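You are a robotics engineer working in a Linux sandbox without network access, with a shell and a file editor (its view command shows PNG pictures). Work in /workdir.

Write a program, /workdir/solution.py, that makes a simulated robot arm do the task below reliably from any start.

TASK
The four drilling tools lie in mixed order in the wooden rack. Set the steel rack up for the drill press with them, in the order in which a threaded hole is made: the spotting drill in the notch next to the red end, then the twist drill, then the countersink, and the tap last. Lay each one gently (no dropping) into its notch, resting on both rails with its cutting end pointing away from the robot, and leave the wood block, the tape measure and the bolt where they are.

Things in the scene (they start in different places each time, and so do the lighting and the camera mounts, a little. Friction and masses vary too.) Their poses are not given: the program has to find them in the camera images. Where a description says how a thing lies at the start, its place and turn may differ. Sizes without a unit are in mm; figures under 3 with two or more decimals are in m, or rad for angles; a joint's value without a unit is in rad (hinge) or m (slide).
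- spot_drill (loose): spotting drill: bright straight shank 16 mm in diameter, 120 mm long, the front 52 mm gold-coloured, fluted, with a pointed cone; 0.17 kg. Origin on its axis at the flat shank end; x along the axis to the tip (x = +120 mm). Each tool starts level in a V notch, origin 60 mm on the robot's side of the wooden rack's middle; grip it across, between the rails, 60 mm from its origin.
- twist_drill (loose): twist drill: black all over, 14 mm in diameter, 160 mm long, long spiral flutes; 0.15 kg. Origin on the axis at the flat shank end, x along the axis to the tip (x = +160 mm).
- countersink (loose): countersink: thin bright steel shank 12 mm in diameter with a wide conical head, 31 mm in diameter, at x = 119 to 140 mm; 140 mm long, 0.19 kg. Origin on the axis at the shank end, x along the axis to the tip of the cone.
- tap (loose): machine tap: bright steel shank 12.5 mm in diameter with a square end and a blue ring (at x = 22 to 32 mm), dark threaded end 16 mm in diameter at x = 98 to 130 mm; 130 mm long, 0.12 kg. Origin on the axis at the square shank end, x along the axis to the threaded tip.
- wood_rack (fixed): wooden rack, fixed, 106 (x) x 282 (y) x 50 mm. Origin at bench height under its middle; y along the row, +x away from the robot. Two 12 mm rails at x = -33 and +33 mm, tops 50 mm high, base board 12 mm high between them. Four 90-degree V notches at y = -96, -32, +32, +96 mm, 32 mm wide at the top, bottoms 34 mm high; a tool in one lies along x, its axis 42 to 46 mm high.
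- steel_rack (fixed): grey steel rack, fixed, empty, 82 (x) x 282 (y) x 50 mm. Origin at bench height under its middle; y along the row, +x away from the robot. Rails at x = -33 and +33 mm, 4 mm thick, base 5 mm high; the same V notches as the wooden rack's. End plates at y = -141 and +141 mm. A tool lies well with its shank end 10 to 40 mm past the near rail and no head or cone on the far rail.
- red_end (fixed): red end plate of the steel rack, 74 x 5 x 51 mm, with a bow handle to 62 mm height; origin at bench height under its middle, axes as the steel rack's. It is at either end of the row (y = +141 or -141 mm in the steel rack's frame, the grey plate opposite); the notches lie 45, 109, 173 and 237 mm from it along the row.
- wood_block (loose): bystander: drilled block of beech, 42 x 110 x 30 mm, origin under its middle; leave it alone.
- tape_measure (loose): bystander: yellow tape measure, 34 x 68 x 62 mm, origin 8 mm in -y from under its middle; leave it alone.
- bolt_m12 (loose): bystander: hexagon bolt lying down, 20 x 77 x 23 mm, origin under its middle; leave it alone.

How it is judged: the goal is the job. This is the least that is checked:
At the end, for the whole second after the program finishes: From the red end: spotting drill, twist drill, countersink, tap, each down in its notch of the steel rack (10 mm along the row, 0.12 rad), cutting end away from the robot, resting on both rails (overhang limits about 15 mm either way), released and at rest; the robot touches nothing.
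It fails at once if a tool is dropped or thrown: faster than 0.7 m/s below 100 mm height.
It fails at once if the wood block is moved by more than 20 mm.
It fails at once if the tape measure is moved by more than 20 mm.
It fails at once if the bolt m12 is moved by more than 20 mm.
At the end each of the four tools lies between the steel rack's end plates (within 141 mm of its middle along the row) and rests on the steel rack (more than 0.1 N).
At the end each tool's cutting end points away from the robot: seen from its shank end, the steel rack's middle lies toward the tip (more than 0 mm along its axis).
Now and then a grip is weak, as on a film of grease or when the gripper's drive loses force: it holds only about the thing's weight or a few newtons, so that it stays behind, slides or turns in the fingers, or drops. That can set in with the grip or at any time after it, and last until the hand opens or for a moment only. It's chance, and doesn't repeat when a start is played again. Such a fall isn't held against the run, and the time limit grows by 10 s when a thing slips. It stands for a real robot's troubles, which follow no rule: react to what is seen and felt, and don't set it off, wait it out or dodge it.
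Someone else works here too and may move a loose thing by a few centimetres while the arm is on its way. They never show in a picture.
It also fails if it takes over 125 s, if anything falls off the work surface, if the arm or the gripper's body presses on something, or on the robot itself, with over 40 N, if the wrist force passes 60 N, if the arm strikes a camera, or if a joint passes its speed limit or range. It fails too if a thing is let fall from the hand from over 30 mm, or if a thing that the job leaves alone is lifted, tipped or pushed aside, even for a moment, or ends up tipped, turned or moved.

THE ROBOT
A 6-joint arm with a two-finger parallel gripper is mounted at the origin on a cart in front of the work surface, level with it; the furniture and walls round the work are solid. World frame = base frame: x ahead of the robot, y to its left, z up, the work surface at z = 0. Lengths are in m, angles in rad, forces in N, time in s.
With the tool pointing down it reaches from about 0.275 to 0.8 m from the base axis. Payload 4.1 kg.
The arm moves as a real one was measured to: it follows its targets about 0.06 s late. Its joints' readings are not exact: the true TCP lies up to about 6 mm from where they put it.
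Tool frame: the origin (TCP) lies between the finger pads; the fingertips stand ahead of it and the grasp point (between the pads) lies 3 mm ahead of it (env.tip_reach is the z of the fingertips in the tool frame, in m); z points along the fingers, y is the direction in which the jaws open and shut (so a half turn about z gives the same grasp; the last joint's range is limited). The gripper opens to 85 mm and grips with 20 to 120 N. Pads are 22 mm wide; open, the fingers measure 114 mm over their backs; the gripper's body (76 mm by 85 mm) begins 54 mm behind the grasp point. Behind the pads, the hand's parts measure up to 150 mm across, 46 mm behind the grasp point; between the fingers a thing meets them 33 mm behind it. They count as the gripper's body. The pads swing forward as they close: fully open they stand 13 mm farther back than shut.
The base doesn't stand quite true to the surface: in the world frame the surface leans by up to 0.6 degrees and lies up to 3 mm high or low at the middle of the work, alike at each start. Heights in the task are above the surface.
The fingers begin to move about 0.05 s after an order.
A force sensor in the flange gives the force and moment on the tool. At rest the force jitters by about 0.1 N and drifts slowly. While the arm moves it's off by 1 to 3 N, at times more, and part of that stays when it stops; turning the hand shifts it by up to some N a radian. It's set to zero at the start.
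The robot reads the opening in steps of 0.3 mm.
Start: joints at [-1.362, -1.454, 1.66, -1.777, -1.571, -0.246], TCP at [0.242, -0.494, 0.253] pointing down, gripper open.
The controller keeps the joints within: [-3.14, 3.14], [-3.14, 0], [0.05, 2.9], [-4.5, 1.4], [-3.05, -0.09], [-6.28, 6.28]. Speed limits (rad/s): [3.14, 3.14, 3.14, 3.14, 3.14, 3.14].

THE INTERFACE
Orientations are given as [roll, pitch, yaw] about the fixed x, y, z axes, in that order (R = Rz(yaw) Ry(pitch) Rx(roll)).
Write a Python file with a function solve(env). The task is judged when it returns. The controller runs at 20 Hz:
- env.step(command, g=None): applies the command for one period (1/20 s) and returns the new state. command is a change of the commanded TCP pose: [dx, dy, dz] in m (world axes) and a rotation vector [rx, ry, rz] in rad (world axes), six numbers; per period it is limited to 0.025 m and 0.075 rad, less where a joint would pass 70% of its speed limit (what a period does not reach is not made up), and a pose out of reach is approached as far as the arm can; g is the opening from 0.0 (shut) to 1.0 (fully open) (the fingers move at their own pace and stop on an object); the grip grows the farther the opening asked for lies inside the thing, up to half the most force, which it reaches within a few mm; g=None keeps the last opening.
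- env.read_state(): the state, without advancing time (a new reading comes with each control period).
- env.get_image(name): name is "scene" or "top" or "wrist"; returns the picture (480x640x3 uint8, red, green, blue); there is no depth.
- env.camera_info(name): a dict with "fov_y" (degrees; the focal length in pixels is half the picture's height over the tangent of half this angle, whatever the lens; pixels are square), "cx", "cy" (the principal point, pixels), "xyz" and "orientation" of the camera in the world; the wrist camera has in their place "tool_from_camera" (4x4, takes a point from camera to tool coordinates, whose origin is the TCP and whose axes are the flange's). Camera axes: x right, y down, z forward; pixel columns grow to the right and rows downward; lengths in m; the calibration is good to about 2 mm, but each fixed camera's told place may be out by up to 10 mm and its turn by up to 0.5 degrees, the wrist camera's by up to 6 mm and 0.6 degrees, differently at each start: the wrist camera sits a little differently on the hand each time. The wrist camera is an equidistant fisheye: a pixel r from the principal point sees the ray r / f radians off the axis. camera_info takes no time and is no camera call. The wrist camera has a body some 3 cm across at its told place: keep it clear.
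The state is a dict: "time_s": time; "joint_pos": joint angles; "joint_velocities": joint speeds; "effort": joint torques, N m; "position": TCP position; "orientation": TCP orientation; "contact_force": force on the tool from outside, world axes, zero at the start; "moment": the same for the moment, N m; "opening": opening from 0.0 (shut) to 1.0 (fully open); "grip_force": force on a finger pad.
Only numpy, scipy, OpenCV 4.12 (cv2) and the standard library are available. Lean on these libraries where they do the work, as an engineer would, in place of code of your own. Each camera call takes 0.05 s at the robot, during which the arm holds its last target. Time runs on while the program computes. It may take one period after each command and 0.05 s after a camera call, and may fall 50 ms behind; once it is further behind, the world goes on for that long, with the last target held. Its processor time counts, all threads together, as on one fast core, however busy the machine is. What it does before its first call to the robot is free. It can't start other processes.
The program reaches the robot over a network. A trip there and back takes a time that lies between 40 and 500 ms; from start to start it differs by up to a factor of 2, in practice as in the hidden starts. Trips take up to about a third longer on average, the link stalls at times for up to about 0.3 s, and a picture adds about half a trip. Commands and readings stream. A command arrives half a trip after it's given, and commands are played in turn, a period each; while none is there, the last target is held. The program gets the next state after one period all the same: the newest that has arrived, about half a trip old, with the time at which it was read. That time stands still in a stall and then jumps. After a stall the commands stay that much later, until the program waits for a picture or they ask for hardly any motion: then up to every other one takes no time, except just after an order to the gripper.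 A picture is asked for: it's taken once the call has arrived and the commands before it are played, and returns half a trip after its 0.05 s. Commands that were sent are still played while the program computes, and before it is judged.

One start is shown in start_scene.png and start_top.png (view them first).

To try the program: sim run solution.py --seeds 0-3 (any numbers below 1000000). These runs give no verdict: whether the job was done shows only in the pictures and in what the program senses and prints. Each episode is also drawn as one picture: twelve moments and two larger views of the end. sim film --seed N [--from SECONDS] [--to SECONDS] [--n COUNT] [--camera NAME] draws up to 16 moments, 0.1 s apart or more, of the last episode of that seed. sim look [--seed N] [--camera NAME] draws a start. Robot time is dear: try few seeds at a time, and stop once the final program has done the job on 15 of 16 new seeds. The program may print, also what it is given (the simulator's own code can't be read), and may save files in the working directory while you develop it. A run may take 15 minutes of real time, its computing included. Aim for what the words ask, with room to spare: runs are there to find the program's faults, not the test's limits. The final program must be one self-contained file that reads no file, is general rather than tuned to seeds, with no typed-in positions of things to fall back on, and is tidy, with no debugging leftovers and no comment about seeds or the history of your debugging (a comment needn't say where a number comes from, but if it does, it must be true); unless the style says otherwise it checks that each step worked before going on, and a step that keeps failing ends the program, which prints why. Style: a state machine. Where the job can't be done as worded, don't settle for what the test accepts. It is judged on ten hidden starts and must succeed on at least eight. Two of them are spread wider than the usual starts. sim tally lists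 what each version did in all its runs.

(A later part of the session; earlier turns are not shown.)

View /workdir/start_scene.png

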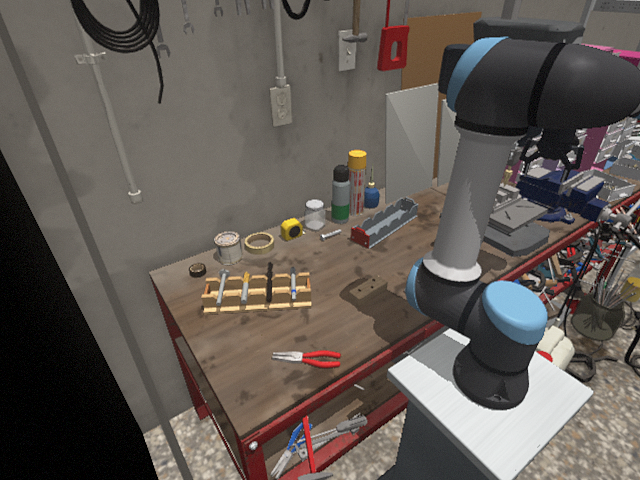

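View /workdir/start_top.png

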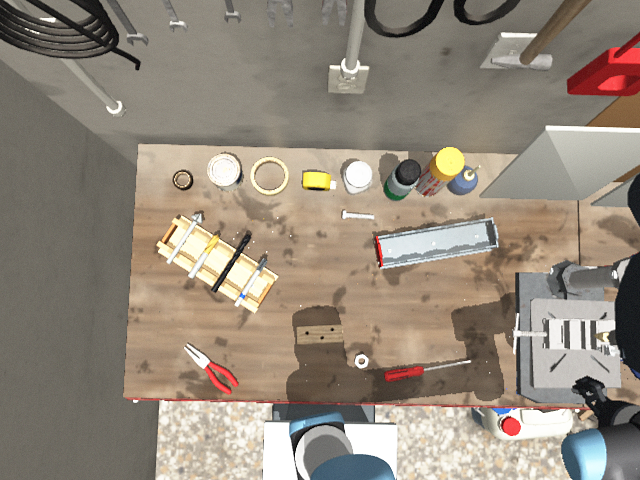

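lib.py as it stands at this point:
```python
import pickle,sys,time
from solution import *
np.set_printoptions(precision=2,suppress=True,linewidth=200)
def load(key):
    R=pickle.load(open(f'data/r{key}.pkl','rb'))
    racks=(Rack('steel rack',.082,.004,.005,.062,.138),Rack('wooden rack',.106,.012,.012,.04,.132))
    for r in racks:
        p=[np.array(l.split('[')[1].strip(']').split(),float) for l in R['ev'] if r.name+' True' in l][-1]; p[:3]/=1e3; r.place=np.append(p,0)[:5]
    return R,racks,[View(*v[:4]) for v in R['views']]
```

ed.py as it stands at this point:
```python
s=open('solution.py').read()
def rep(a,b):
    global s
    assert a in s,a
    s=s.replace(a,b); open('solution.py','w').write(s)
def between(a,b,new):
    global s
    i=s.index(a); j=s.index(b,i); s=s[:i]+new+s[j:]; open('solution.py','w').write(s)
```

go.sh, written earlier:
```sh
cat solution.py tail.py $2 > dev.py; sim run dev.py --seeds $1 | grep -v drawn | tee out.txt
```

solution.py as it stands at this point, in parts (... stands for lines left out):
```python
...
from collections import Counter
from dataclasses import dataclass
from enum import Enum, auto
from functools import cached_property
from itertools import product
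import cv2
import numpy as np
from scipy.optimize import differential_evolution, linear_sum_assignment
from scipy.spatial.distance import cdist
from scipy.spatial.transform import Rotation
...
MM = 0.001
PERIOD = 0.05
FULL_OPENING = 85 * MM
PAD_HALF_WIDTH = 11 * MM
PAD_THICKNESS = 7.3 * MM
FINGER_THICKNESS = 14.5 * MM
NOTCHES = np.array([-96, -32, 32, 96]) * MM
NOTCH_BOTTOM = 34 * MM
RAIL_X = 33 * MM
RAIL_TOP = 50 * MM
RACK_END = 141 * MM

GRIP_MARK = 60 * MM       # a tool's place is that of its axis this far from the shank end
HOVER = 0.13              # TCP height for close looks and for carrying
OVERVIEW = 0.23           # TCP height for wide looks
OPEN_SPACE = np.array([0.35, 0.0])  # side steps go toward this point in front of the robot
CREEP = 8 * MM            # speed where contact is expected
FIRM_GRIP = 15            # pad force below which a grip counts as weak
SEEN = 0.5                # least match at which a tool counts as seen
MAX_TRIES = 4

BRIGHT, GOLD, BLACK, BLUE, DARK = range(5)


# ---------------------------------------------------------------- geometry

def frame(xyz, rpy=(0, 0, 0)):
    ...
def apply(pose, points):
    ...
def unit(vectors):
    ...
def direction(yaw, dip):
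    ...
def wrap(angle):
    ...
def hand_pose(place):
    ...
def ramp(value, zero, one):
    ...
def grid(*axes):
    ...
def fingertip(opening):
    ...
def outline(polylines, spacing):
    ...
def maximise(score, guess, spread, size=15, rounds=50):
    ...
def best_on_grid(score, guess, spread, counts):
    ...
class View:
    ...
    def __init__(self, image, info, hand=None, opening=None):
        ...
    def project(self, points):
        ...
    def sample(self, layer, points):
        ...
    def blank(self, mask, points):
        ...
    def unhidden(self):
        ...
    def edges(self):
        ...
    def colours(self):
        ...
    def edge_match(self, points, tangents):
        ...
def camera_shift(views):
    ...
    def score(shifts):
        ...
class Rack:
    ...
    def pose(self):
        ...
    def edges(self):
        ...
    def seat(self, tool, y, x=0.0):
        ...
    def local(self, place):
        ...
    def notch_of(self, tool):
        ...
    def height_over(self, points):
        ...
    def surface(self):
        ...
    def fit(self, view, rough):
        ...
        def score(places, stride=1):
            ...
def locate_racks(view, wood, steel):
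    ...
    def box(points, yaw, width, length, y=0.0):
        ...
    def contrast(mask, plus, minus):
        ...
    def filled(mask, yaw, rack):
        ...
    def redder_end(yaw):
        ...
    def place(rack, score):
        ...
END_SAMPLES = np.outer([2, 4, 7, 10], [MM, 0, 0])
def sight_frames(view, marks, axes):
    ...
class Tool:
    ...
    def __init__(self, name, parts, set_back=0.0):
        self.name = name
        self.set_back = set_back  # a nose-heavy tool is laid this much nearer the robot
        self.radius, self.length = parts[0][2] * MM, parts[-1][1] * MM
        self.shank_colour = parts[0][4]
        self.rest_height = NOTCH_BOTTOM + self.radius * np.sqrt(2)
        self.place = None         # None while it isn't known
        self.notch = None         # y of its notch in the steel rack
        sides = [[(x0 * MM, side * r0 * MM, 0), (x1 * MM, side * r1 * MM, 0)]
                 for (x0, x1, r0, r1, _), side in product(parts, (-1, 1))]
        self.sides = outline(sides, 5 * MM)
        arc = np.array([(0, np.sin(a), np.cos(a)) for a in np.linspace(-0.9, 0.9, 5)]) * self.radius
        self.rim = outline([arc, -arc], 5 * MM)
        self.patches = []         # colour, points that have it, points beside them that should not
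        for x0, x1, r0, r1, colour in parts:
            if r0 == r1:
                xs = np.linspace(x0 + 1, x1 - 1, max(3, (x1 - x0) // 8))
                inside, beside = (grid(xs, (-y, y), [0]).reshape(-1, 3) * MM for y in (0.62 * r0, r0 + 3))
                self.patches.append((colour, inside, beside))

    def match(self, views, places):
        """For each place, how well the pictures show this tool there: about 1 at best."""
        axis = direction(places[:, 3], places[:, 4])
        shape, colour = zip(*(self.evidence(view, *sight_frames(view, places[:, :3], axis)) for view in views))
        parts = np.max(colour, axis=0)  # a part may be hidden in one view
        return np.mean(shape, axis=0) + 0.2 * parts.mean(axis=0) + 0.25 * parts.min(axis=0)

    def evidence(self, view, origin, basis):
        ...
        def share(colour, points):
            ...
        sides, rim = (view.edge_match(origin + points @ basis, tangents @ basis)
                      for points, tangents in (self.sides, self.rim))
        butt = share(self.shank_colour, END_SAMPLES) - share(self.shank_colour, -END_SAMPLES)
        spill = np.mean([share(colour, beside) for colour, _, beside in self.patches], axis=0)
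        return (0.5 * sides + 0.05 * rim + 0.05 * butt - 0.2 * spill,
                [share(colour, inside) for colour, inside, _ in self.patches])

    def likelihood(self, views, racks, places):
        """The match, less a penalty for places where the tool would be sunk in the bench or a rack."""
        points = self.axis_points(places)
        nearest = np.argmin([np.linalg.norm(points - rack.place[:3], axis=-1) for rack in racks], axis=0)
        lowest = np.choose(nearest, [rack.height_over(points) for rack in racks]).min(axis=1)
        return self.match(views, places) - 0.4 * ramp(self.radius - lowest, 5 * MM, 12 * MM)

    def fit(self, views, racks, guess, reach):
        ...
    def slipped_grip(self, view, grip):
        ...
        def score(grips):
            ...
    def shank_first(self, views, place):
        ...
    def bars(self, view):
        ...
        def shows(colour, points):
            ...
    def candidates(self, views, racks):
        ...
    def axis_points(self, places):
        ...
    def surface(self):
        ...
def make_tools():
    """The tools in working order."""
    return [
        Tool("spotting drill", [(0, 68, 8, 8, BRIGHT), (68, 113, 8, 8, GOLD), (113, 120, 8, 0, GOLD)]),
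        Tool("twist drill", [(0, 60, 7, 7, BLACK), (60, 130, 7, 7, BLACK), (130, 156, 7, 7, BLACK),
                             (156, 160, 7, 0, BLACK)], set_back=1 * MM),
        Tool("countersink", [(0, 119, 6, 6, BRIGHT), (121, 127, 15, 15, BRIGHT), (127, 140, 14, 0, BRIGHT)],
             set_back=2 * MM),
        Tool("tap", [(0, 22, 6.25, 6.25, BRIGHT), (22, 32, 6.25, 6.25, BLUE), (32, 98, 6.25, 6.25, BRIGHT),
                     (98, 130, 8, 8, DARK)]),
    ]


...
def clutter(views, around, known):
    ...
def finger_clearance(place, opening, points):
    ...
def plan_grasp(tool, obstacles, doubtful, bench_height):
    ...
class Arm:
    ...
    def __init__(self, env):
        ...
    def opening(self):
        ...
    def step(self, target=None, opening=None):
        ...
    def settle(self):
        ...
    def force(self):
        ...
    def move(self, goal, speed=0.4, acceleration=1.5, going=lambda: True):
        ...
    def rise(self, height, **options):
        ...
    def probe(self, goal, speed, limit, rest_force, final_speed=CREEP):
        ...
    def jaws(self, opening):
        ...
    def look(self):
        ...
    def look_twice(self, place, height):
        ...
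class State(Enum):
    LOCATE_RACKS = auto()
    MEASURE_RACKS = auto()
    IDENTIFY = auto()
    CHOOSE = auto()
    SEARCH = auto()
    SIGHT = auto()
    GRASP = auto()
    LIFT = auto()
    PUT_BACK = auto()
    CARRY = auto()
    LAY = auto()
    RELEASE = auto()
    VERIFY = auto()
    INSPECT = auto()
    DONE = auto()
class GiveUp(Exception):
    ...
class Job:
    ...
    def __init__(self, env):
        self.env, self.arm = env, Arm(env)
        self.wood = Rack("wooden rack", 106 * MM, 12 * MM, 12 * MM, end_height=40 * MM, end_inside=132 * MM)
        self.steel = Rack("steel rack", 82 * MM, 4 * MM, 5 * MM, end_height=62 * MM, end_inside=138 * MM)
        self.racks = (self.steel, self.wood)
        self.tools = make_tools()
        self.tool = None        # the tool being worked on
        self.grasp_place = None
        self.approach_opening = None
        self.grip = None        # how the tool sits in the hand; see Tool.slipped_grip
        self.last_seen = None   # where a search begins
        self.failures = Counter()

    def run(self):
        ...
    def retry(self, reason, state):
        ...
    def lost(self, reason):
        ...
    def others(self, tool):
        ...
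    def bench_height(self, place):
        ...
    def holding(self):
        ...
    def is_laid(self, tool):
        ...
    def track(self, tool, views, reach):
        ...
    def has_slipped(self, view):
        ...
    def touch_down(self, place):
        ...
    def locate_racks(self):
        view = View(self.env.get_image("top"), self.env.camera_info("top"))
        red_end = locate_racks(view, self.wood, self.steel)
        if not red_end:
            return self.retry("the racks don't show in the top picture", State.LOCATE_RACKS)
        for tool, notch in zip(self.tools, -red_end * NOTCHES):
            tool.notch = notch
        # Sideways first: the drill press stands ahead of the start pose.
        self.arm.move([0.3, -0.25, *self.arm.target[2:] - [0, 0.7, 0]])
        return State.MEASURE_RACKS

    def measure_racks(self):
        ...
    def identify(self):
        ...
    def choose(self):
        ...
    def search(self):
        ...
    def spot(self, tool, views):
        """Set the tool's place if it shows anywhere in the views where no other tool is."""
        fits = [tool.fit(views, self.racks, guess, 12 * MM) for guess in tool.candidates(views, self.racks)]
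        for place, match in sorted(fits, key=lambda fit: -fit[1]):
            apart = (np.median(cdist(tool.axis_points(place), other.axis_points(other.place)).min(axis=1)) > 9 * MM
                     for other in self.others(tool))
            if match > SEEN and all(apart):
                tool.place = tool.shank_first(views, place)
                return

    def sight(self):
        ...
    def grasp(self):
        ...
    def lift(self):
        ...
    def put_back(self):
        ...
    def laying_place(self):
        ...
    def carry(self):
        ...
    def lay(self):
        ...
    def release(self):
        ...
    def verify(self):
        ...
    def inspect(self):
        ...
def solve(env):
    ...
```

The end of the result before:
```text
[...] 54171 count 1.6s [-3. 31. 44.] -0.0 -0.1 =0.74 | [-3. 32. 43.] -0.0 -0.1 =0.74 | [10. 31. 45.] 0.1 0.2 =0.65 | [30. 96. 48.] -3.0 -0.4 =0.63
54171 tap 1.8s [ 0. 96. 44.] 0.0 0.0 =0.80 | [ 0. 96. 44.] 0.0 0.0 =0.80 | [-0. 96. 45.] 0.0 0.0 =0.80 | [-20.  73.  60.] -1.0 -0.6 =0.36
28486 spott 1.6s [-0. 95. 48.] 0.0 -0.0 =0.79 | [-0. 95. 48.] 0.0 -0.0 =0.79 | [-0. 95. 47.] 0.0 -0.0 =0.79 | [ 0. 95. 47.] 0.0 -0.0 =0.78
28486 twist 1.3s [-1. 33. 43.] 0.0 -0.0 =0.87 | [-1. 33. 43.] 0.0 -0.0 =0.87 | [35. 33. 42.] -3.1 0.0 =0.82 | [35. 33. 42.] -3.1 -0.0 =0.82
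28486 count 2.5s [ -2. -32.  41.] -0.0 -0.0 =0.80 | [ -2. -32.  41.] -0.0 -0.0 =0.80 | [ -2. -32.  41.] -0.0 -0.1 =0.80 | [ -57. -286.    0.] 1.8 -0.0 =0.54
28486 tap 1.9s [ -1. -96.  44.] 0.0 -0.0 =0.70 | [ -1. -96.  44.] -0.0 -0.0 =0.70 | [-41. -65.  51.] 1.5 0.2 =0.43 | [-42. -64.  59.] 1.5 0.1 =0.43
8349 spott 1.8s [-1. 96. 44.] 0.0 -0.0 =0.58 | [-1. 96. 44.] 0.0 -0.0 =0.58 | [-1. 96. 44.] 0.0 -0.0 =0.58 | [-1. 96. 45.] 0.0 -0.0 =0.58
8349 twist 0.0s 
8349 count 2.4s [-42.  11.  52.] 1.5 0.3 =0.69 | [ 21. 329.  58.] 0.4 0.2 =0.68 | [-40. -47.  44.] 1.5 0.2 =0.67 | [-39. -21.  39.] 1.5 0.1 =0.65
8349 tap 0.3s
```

```bash
cd /workdir; cat > t13.py <<'E'
from lib import *
from multiprocessing import Pool
def prof(p): return outline([[(x*MM,s*r*MM,0) for x,r in p] for s in(-1,1)],2*MM)
S={'head':prof([(118,7),(121,14.5),(126,14.5),(140,0)]),'head2':prof([(117,7),(120,14.5),(125,14.5),(140,0)]),'cone':prof([(125,14.5),(139,1)]),'ring':prof([(120,14.5),(126,14.5)]),'back':prof([(117,8),(120,14)]),'pre':prof([(-25,6),(-4,6)]),'thru':prof([(122,6),(130,6)]),'post':prof([(140,6),(160,6)])}
def f(a):
    key,ids=a; R,racks,V=load(key); views=[V[i] for i in ids]; o=[]; T=make_tools()[2]
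    F=sorted([T.fit(views,racks,g,.012) for g in T.candidates(views,racks)],key=lambda f:-f[1]); seen=False
    for p,m in F:
        T.place=p; true=any(r.notch_of(T) is not None and abs(r.local(p)[0])<8 for r in racks)
        if true and seen: continue
        seen|=true
        e=[np.mean([v.edge_match(o_+P@b,Tg@b) for v in views for o_,b in [sight_frames(v,p[None,:3],direction(*p[3:])[None])]]) for P,Tg in S.values()]
        o.append(f'{true!s:5} {m:.2f} {np.array(e)} {key} {ids}')
    return '\n'.join(o)
K=(45510,39598,12415,8349,50022,54171)
print(list(S))
for r in Pool(4).map(f,[(20341,(27,28))]+[(k,i) for k in K for i in((-2,-1),(8,9),(22,23),(17,18))]): print(r)
E
python3 t13.py | sort | awk '$2>0.55'
```

```text
False 0.56 [ 0.    0.01  0.09 -0.05 -0.09  0.19  0.24  0.28] 12415 (8, 9)
False 0.56 [-0.03 -0.02  0.    0.18 -0.18  0.35  0.3   0.27] 39598 (8, 9)
False 0.57 [-0.01 -0.    0.03 -0.   -0.1   0.14  0.22  0.41] 12415 (8, 9)
False 0.57 [-0.04 -0.02  0.    0.   -0.1   0.23  0.41  0.48] 50022 (8, 9)
False 0.57 [-0.06 -0.05 -0.03  0.   -0.12  0.19  0.3   0.48] 50022 (8, 9)
False 0.57 [-0.07 -0.06 -0.03 -0.08 -0.11  0.2   0.2   0.32] 12415 (8, 9)
False 0.57 [-0.07 -0.07 -0.09 -0.07 -0.08  0.14  0.26  0.33] 12415 (8, 9)
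False 0.58 [-0.04 -0.02  0.01 -0.02 -0.1   0.12  0.47  0.48] 50022 (8, 9)
False 0.58 [-0.04 -0.03 -0.   -0.   -0.11  0.14  0.49  0.46] 50022 (8, 9)
False 0.58 [0.13 0.13 0.11 0.06 0.32 0.01 0.35 0.1 ] 45510 (-2, -1)
False 0.59 [-0.08 -0.07 -0.02  0.11 -0.31 -0.01  0.02  0.09] 50022 (-2, -1)
False 0.61 [ 0.02 -0.    0.01 -0.04  0.02  0.36 -0.03 -0.27] 45510 (-2, -1)
False 0.61 [-0.04 -0.03  0.02  0.07 -0.2  -0.02  0.19  0.16] 8349 (-2, -1)
False 0.61 [-0.04 -0.03  0.02  0.07 -0.2  -0.03  0.19  0.16] 8349 (-2, -1)
False 0.61 [-0.06 -0.04 -0.03  0.06 -0.09 -0.04  0.71  0.43] 20341 (27, 28)
False 0.61 [-0.09 -0.08 -0.05  0.01 -0.2   0.1   0.43 -0.04] 8349 (22, 23)
False 0.62 [ 0.03 -0.01 -0.01 -0.06  0.07  0.93  0.25  0.19] 39598 (8, 9)
False 0.63 [-0.04 -0.03 -0.06  0.32 -0.19 -0.2   0.48  0.11] 54171 (-2, -1)
False 0.65 [ 0.35  0.33  0.57  0.14 -0.07  0.29 -0.01 -0.05] 54171 (-2, -1)
False 0.65 [-0.07 -0.05  0.01 -0.14 -0.11  0.47  0.84  0.67] 8349 (8, 9)
False 0.66 [-0.03 -0.03 -0.04  0.15 -0.17 -0.02  0.32  0.08] 54171 (8, 9)
False 0.67 [ 0.01 -0.    0.01 -0.08  0.05  0.73  0.24  0.12] 39598 (8, 9)
False 0.67 [ 0.05  0.02 -0.   -0.01  0.12  0.65  0.25  0.09] 39598 (8, 9)
False 0.67 [-0.02 -0.01  0.06  0.01 -0.12  0.12  0.51  0.53] 8349 (8, 9)
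False 0.68 [ 0.45  0.43  0.65  0.5  -0.12  0.01 -0.23  0.02] 8349 (8, 9)
False 0.68 [ 0.62  0.55  0.94  0.25 -0.11  0.1  -0.28  0.12] 39598 (22, 23)
False 0.68 [-0.07 -0.07 -0.09  0.3  -0.26 -0.06  0.59  0.09] 50022 (-2, -1)
False 0.69 [-0.01 -0.01  0.07  0.02 -0.16  0.59  0.87 -0.17] 8349 (8, 9)
False 0.74 [ 0.51  0.5   0.88  0.3  -0.23  0.13 -0.34 -0.01] 45510 (8, 9)
False 0.74 [-0.1  -0.1  -0.08  0.21 -0.4   1.05  0.48  0.37] 54171 (17, 18)
False 0.74 [-0.11 -0.1  -0.07  0.17 -0.41  0.65  0.54  0.34] 54171 (17, 18)
False 0.74 [-0.12 -0.11 -0.08  0.19 -0.43  0.87  0.66  0.36] 54171 (17, 18)
False 0.74 [-0.32 -0.31 -0.38  0.41 -0.6   0.58  0.48  0.66] 12415 (-2, -1)
False 0.75 [ 0.12  0.18  0.3   0.2  -0.14  0.1  -0.37 -0.02] 50022 (17, 18)
False 0.75 [ 0.12  0.18  0.31  0.2  -0.13  0.1  -0.37 -0.02] 50022 (17, 18)
False 0.76 [ 0.5   0.45  0.77  0.2  -0.04  0.21 -0.34 -0.06] 8349 (17, 18)
False 0.76 [-0.61 -0.6  -0.87  0.7  -0.94  0.41  1.09  1.01] 12415 (22, 23)
False 0.79 [-0.42 -0.41 -0.52  0.7  -0.95  0.18  0.92  0.86] 12415 (22, 23)
False 0.82 [-0.15 -0.16 -0.09 -0.26 -0.24  1.14  0.11  0.15] 12415 (22, 23)
False 0.82 [-0.18 -0.18 -0.1  -0.27 -0.31  0.83  0.07  0.06] 12415 (22, 23)
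True  0.61 [ 0.05  0.05  0.18  0.01 -0.14 -0.16  0.8  -0.05] 54171 (8, 9)
True  0.74 [ 0.39  0.34  0.61  0.14 -0.04 -0.   -0.32  0.18] 45510 (22, 23)
True  0.74 [ 0.4   0.42  0.65  0.38  0.01  0.01 -0.28  0.07] 54171 (-2, -1)
True  0.75 [ 0.13  0.19  0.33  0.19 -0.13  0.1  -0.36 -0.02] 50022 (17, 18)
True  0.75 [ 0.5   0.45  0.8   0.08  0.04 -0.03 -0.31  0.06] 45510 (-2, -1)
True  0.76 [ 0.32  0.29  0.44  0.35 -0.03  0.05 -0.32  0.01] 54171 (22, 23)
True  0.76 [ 0.45  0.39  0.59  0.39  0.02 -0.03 -0.26 -0.06] 8349 (-2, -1)
True  0.76 [ 0.69  0.66  0.73  0.61  0.74 -0.18  0.03 -0.1 ] 20341 (27, 28)
True  0.77 [ 0.34  0.29  0.49  0.13  0.04 -0.05 -0.25 -0.03] 50022 (-2, -1)
True  0.77 [ 0.37  0.33  0.6   0.12 -0.08  0.   -0.31 -0.07] 50022 (22, 23)
True  0.77 [ 0.51  0.44  0.75  0.25 -0.05  0.   -0.29 -0.01] 12415 (-2, -1)
True  0.78 [ 0.54  0.46  0.71  0.47  0.01  0.01 -0.33 -0.22] 8349 (22, 23)
True  0.81 [ 0.53  0.43  0.7   0.43 -0.08 -0.   -0.29  0.05] 39598 (22, 23)
True  0.81 [ 0.61  0.51  0.79  0.49  0.01 -0.01 -0.32  0.05] 39598 (-2, -1)
True  0.83 [ 0.35  0.36  0.65  0.14 -0.1   0.02 -0.35 -0.26] 45510 (17, 18)
True  0.83 [ 0.43  0.39  0.7   0.26 -0.13  0.04 -0.3  -0.  ] 54171 (17, 18)
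True  0.85 [ 0.47  0.38  0.63  0.28 -0.02 -0.01 -0.31 -0.04] 39598 (17, 18)
True  0.86 [ 0.48  0.4   0.64  0.42 -0.05  0.   -0.34 -0.11] 8349 (17, 18)
True  0.87 [ 0.41  0.36  0.61  0.22 -0.07  0.02 -0.29  0.02] 12415 (17, 18)
True  0.87 [ 0.6   0.53  0.91  0.16  0.04  0.07 -0.33 -0.04] 45510 (8, 9)
```

```bash
cd /workdir; python3 - <<'E'
from ed import *
rep('''        self.patches = []  ''','''        # A wide head shows as a cone through which the shank's edges do not run on.
        x0, x1, r0, _, _ = parts[-1]
        self.headed = r0 * MM > 2 * self.radius
        self.cone = outline([[(x0 * MM, side * r0 * MM, 0), (x1 * MM, 0, 0)] for side in (-1, 1)], 4 * MM)
        self.run_on = outline([[((x0 + x) * MM, side * self.radius, 0) for x in (-4, 4)] for side in (-1, 1)], 3 * MM)
        self.patches = []  ''')
between("        shape, colour = zip","    def likelihood",'''        shape, colour, head = zip(*(self.evidence(view, *sight_frames(view, places[:, :3], axis)) for view in views))
        parts, head = np.max(colour, axis=0), np.max(head, axis=0)  # a part may be hidden in one view
        return (np.mean(shape, axis=0) + 0.2 * parts.mean(axis=0) + 0.25 * parts.min(axis=0)
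                - 0.35 * ramp(head, 0.5, 0.1))

    def evidence(self, view, origin, basis):
        """Per pose, how well one view shows the tool's outline, the colour of each part, and its head."""
        def share(colour, points):
            return view.sample(view.colours[colour], origin + points @ basis).mean(axis=1)

        def edged(points, tangents):
            return view.edge_match(origin + points @ basis, tangents @ basis)

        butt = share(self.shank_colour, END_SAMPLES) - share(self.shank_colour, -END_SAMPLES)
        spill = np.mean([share(colour, beside) for colour, _, beside in self.patches], axis=0)
        return (0.5 * edged(*self.sides) + 0.05 * edged(*self.rim) + 0.05 * butt - 0.2 * spill,
                [share(colour, inside) for colour, inside, _ in self.patches],
                edged(*self.cone) - edged(*self.run_on) if self.headed else 1)

''')
rep("(121, 127, 15, 15, BRIGHT), (127, 140, 14, 0, BRIGHT)","(120, 126, 15, 15, BRIGHT), (126, 140, 14, 0, BRIGHT)")
rep('''            if match > SEEN and all(apart):''','''            if match > FOUND and all(apart):''')
rep("SEEN = 0.5                # least match at which a tool counts as seen\n","SEEN = 0.45               # least match that confirms a tool where it is expected\nFOUND = 0.52              # least match that finds a tool anywhere else\n")
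rep('''        view = View(self.env.get_image("top")''','''        if self.arm.target is not self.home:  # a second try: get out of the picture again
            for place in (self.doorway, self.home):
                self.arm.move(place)
            self.arm.settle()
        view = View(self.env.get_image("top")''')
rep('''        # Sideways first: the drill press stands ahead of the start pose.
        self.arm.move([0.3, -0.25, *self.arm.target[2:] - [0, 0.7, 0]])
''','''        self.arm.move(self.doorway)
''')
rep('''        self.wood = Rack(''','''        self.home = self.arm.target
        self.doorway = self.home + [0.06, 0.24, 0, -0.7, 0]  # sideways first: the drill press stands ahead
        self.wood = Rack(''')
E
python3 t13.py | sort | awk '$2>0.45 || $1=="True"' | cut -c1-90; sh go.sh 106-108 inj.py
```

```text
False 0.46 [ 0.07  0.06  0.18  0.16 -0.29  0.11  0.05 -0.08] 39598 (8, 9)
False 0.46 [ 0.28  0.26  0.43  0.1  -0.08  0.27 -0.38 -0.18] 54171 (8, 9)
False 0.47 [ 0.03  0.01  0.07  0.02 -0.13  0.15 -0.31 -0.27] 12415 (8, 9)
False 0.48 [-0.06 -0.06 -0.05 -0.42  0.22  0.63 -0.49 -0.01] 54171 (8, 9)
False 0.51 [ 0.25  0.25  0.37  0.17 -0.06  0.13 -0.13 -0.16] 50022 (8, 9)
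False 0.52 [-0.05 -0.07 -0.03 -0.41  0.08  0.8  -0.3   0.82] 12415 (8, 9)
False 0.53 [ 0.23  0.23  0.44 -0.27  0.02  0.07 -0.09 -0.18] 12415 (8, 9)
False 0.54 [ 0.04  0.03  0.13  0.23 -0.35 -0.21 -0.02 -0.02] 8349 (-2, -1)
False 0.54 [ 0.19  0.18  0.27  0.2  -0.15  0.02 -0.06 -0.3 ] 50022 (8, 9)
False 0.54 [ 0.42  0.42  0.71  0.28 -0.16 -0.02 -0.09  0.03] 39598 (22, 23)
False 0.54 [-0.03 -0.05 -0.07 -0.35  0.23 -0.   -0.51  0.01] 54171 (8, 9)
False 0.55 [ 0.04  0.04  0.04 -0.38  0.29 -0.   -0.17  0.39] 20341 (27, 28)
False 0.56 [ 0.01  0.04 -0.   -0.18  0.32  0.49  0.03  0.23] 50022 (8, 9)
False 0.57 [ 0.01  0.04 -0.   -0.17  0.31  0.59  0.05  0.21] 50022 (8, 9)
False 0.58 [ 0.02  0.01  0.09 -0.03 -0.16  0.11 -0.02  0.05] 20341 (27, 28)
False 0.59 [ 0.52  0.51  0.72  0.27  0.24  0.02 -0.    0.01] 45510 (-2, -1)
False 0.60 [ 0.1   0.08  0.24 -0.17 -0.07  0.38  0.29 -0.02] 54171 (17, 18)
False 0.60 [ 0.13  0.14  0.2   0.24 -0.03  0.27 -0.3   0.02] 12415 (-2, -1)
False 0.61 [ 0.07  0.05  0.11  0.15 -0.22  0.2  -0.14 -0.08] 50022 (22, 23)
False 0.61 [ 0.07  0.05  0.16  0.   -0.17  0.53 -0.12 -0.02] 8349 (8, 9)
False 0.62 [ 0.15  0.16  0.23 -0.04  0.05  0.31 -0.04 -0.05] 39598 (8, 9)
False 0.63 [ 0.15  0.15  0.22 -0.01  0.01  0.35 -0.04 -0.07] 39598 (8, 9)
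False 0.63 [ 0.38  0.38  0.59  0.19  0.08  0.2   0.11 -0.1 ] 54171 (-2, -1)
False 0.63 [ 0.48  0.43  0.77 -0.    0.02  0.19 -0.27 -0.05] 50022 (22, 23)
False 0.64 [ 0.07  0.07  0.02  0.49 -0.11 -0.09 -0.09 -0.07] 50022 (-2, -1)
False 0.64 [ 0.08  0.06  0.03  0.46 -0.12 -0.08 -0.08 -0.06] 50022 (-2, -1)
False 0.66 [ 0.65  0.65  1.05  0.3  -0.05 -0.08 -0.09 -0.01] 39598 (-2, -1)
False 0.67 [ 0.51  0.49  0.9   0.07 -0.02  0.   -0.33  0.05] 45510 (-2, -1)
False 0.69 [ 0.44  0.44  0.7   0.48 -0.22  0.26 -0.24  0.04] 8349 (8, 9)
False 0.69 [ 0.45  0.45  0.71  0.49 -0.21  0.24 -0.25  0.04] 8349 (8, 9)
False 0.70 [ 0.34  0.35  0.58  0.17 -0.01  0.23 -0.18 -0.03] 50022 (17, 18)
False 0.70 [ 0.34  0.35  0.59  0.16 -0.01  0.23 -0.17 -0.03] 50022 (17, 18)
False 0.72 [ 0.4   0.37  0.56  0.32  0.09  0.04 -0.13 -0.01] 8349 (8, 9)
False 0.74 [ 0.05  0.07  0.14  0.11 -0.15  0.1  -0.39 -0.02] 50022 (17, 18)
False 0.74 [ 0.05  0.07  0.14  0.11 -0.16  0.1  -0.39 -0.02] 50022 (17, 18)
False 0.75 [-0.1  -0.12 -0.07 -0.07 -0.28  1.3  -0.45  0.04] 12415 (22, 23)
False 0.76 [ 0.51  0.54  0.98  0.28 -0.27  0.13 -0.33 -0.02] 45510 (8, 9)
False 0.81 [ 0.16  0.2   0.35  0.13 -0.09  0.03 -0.41 -0.25] 45510 (17, 18)
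False 0.81 [ 0.17  0.21  0.38  0.13 -0.09  0.02 -0.41 -0.25] 45510 (17, 18)
True  0.73 [ 0.27  0.33  0.51  0.32 -0.03  0.01 -0.26  0.1 ] 54171 (-2, -1)
True  0.74 [ 0.39  0.34  0.6   0.15 -0.04 -0.   -0.31  0.17] 45510 (22, 23)
True  0.74 [ 0.48  0.47  0.86  0.08  0.01 -0.03 -0.32  0.08] 45510 (-2, -1)
True  0.75 [ 0.44  0.38  0.59  0.35  0.02  0.06 -0.32 -0.07] 12415 (22, 23)
True  0.75 [ 0.47  0.41  0.63  0.4   0.01 -0.03 -0.26 -0.07] 8349 (-2, -1)
True  0.75 [ 0.68  0.7   0.83  0.67  0.62 -0.17  0.02 -0.1 ] 20341 (27, 28)
True  0.76 [ 0.33  0.31  0.48  0.32 -0.04  0.05 -0.33  0.01] 54171 (22, 23)
True  0.76 [ 0.36  0.32  0.55  0.13  0.03 -0.05 -0.26 -0.03] 50022 (-2, -1)
True  0.76 [ 0.36  0.33  0.61  0.1  -0.08  0.   -0.32 -0.07] 50022 (22, 23)
True  0.76 [ 0.43  0.43  0.78  0.08 -0.08  0.14 -0.33 -0.22] 45510 (17, 18)
True  0.76 [ 0.51  0.47  0.82  0.25 -0.06  0.   -0.29 -0.01] 12415 (-2, -1)
True  0.77 [ 0.54  0.49  0.73  0.52 -0.    0.01 -0.35 -0.22] 8349 (22, 23)
True  0.79 [ 0.64  0.56  0.87  0.49  0.   -0.01 -0.32  0.05] 39598 (-2, -1)
True  0.80 [ 0.55  0.46  0.74  0.46 -0.07 -0.   -0.31  0.04] 39598 (22, 23)
True  0.81 [ 0.32  0.35  0.62  0.25 -0.14  0.05 -0.31 -0.  ] 54171 (17, 18)
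True  0.84 [ 0.48  0.42  0.69  0.31 -0.02 -0.01 -0.33 -0.04] 39598 (17, 18)
True  0.85 [ 0.48  0.43  0.68  0.44 -0.04 -0.   -0.34 -0.11] 8349 (17, 18)
True  0.85 [ 0.6   0.58  0.97  0.22  0.    0.07 -0.33 -0.05] 45510 (8, 9)
True  0.86 [ 0.39  0.36  0.63  0.2  -0.08  0.02 -0.31  0.01] 12415 (17, 18)
seed 106: ran (71.15 s, 5.26 s of it while the program computed)
  peaks (forces smoothed over 0.04 s; joint_speed as a share of its limit): {'wrist_N': 13.18, 'joint_speed': 0.68}
  printed:
    inject countersink 0.9 39.1
    39.9 s: the countersink fell from the hand; going to SEARCH
    inject tap 0.87 51.0
    51.5 s: the tap fell from the hand; going to SEARCH
    Done: the four tools lie in the steel rack in working order.
    key 20341
seed 107: ran (35.43 s, 2.94 s of it while the program computed)
  peaks (forces smoothed over 0.04 s; joint_speed as a share of its limit): {'wrist_N': 7.22, 'joint_speed': 0.64}
  printed:
    inject twist drill 0.55 24.7
    25.3 s: the twist drill fell from the hand; going to SEARCH
    29.3 s: there is no room to grip the twist drill; going to SIGHT
    30.8 s: there is no room to grip the twist drill; going to SIGHT
    32.3 s: there is no room to grip the twist drill; going to SIGHT
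    Stopped: there is no room to grip the twist drill (4 times).
    key 17225
seed 108: ran (60.89 s, 5.79 s of it while the program computed)
  peaks (forces smoothed over 0.04 s; joint_speed as a share of its limit): {'wrist_N': 7.9, 'joint_speed': 0.59}
  printed:
    inject twist drill 0.01 23.7
    24.3 s: the twist drill fell from the hand; going to SEARCH
    inject countersink 0.59 50.4
    50.9 s: the countersink fell from the hand; going to SEARCH
    55.1 s: there is no room to grip the countersink; going to SIGHT
    56.5 s: there is no room to grip the countersink; going to SIGHT
    58.0 s: there is no room to grip the countersink; going to SIGHT
    Stopped: there is no room to grip the countersink (4 times).
    key 72876
3 run
```

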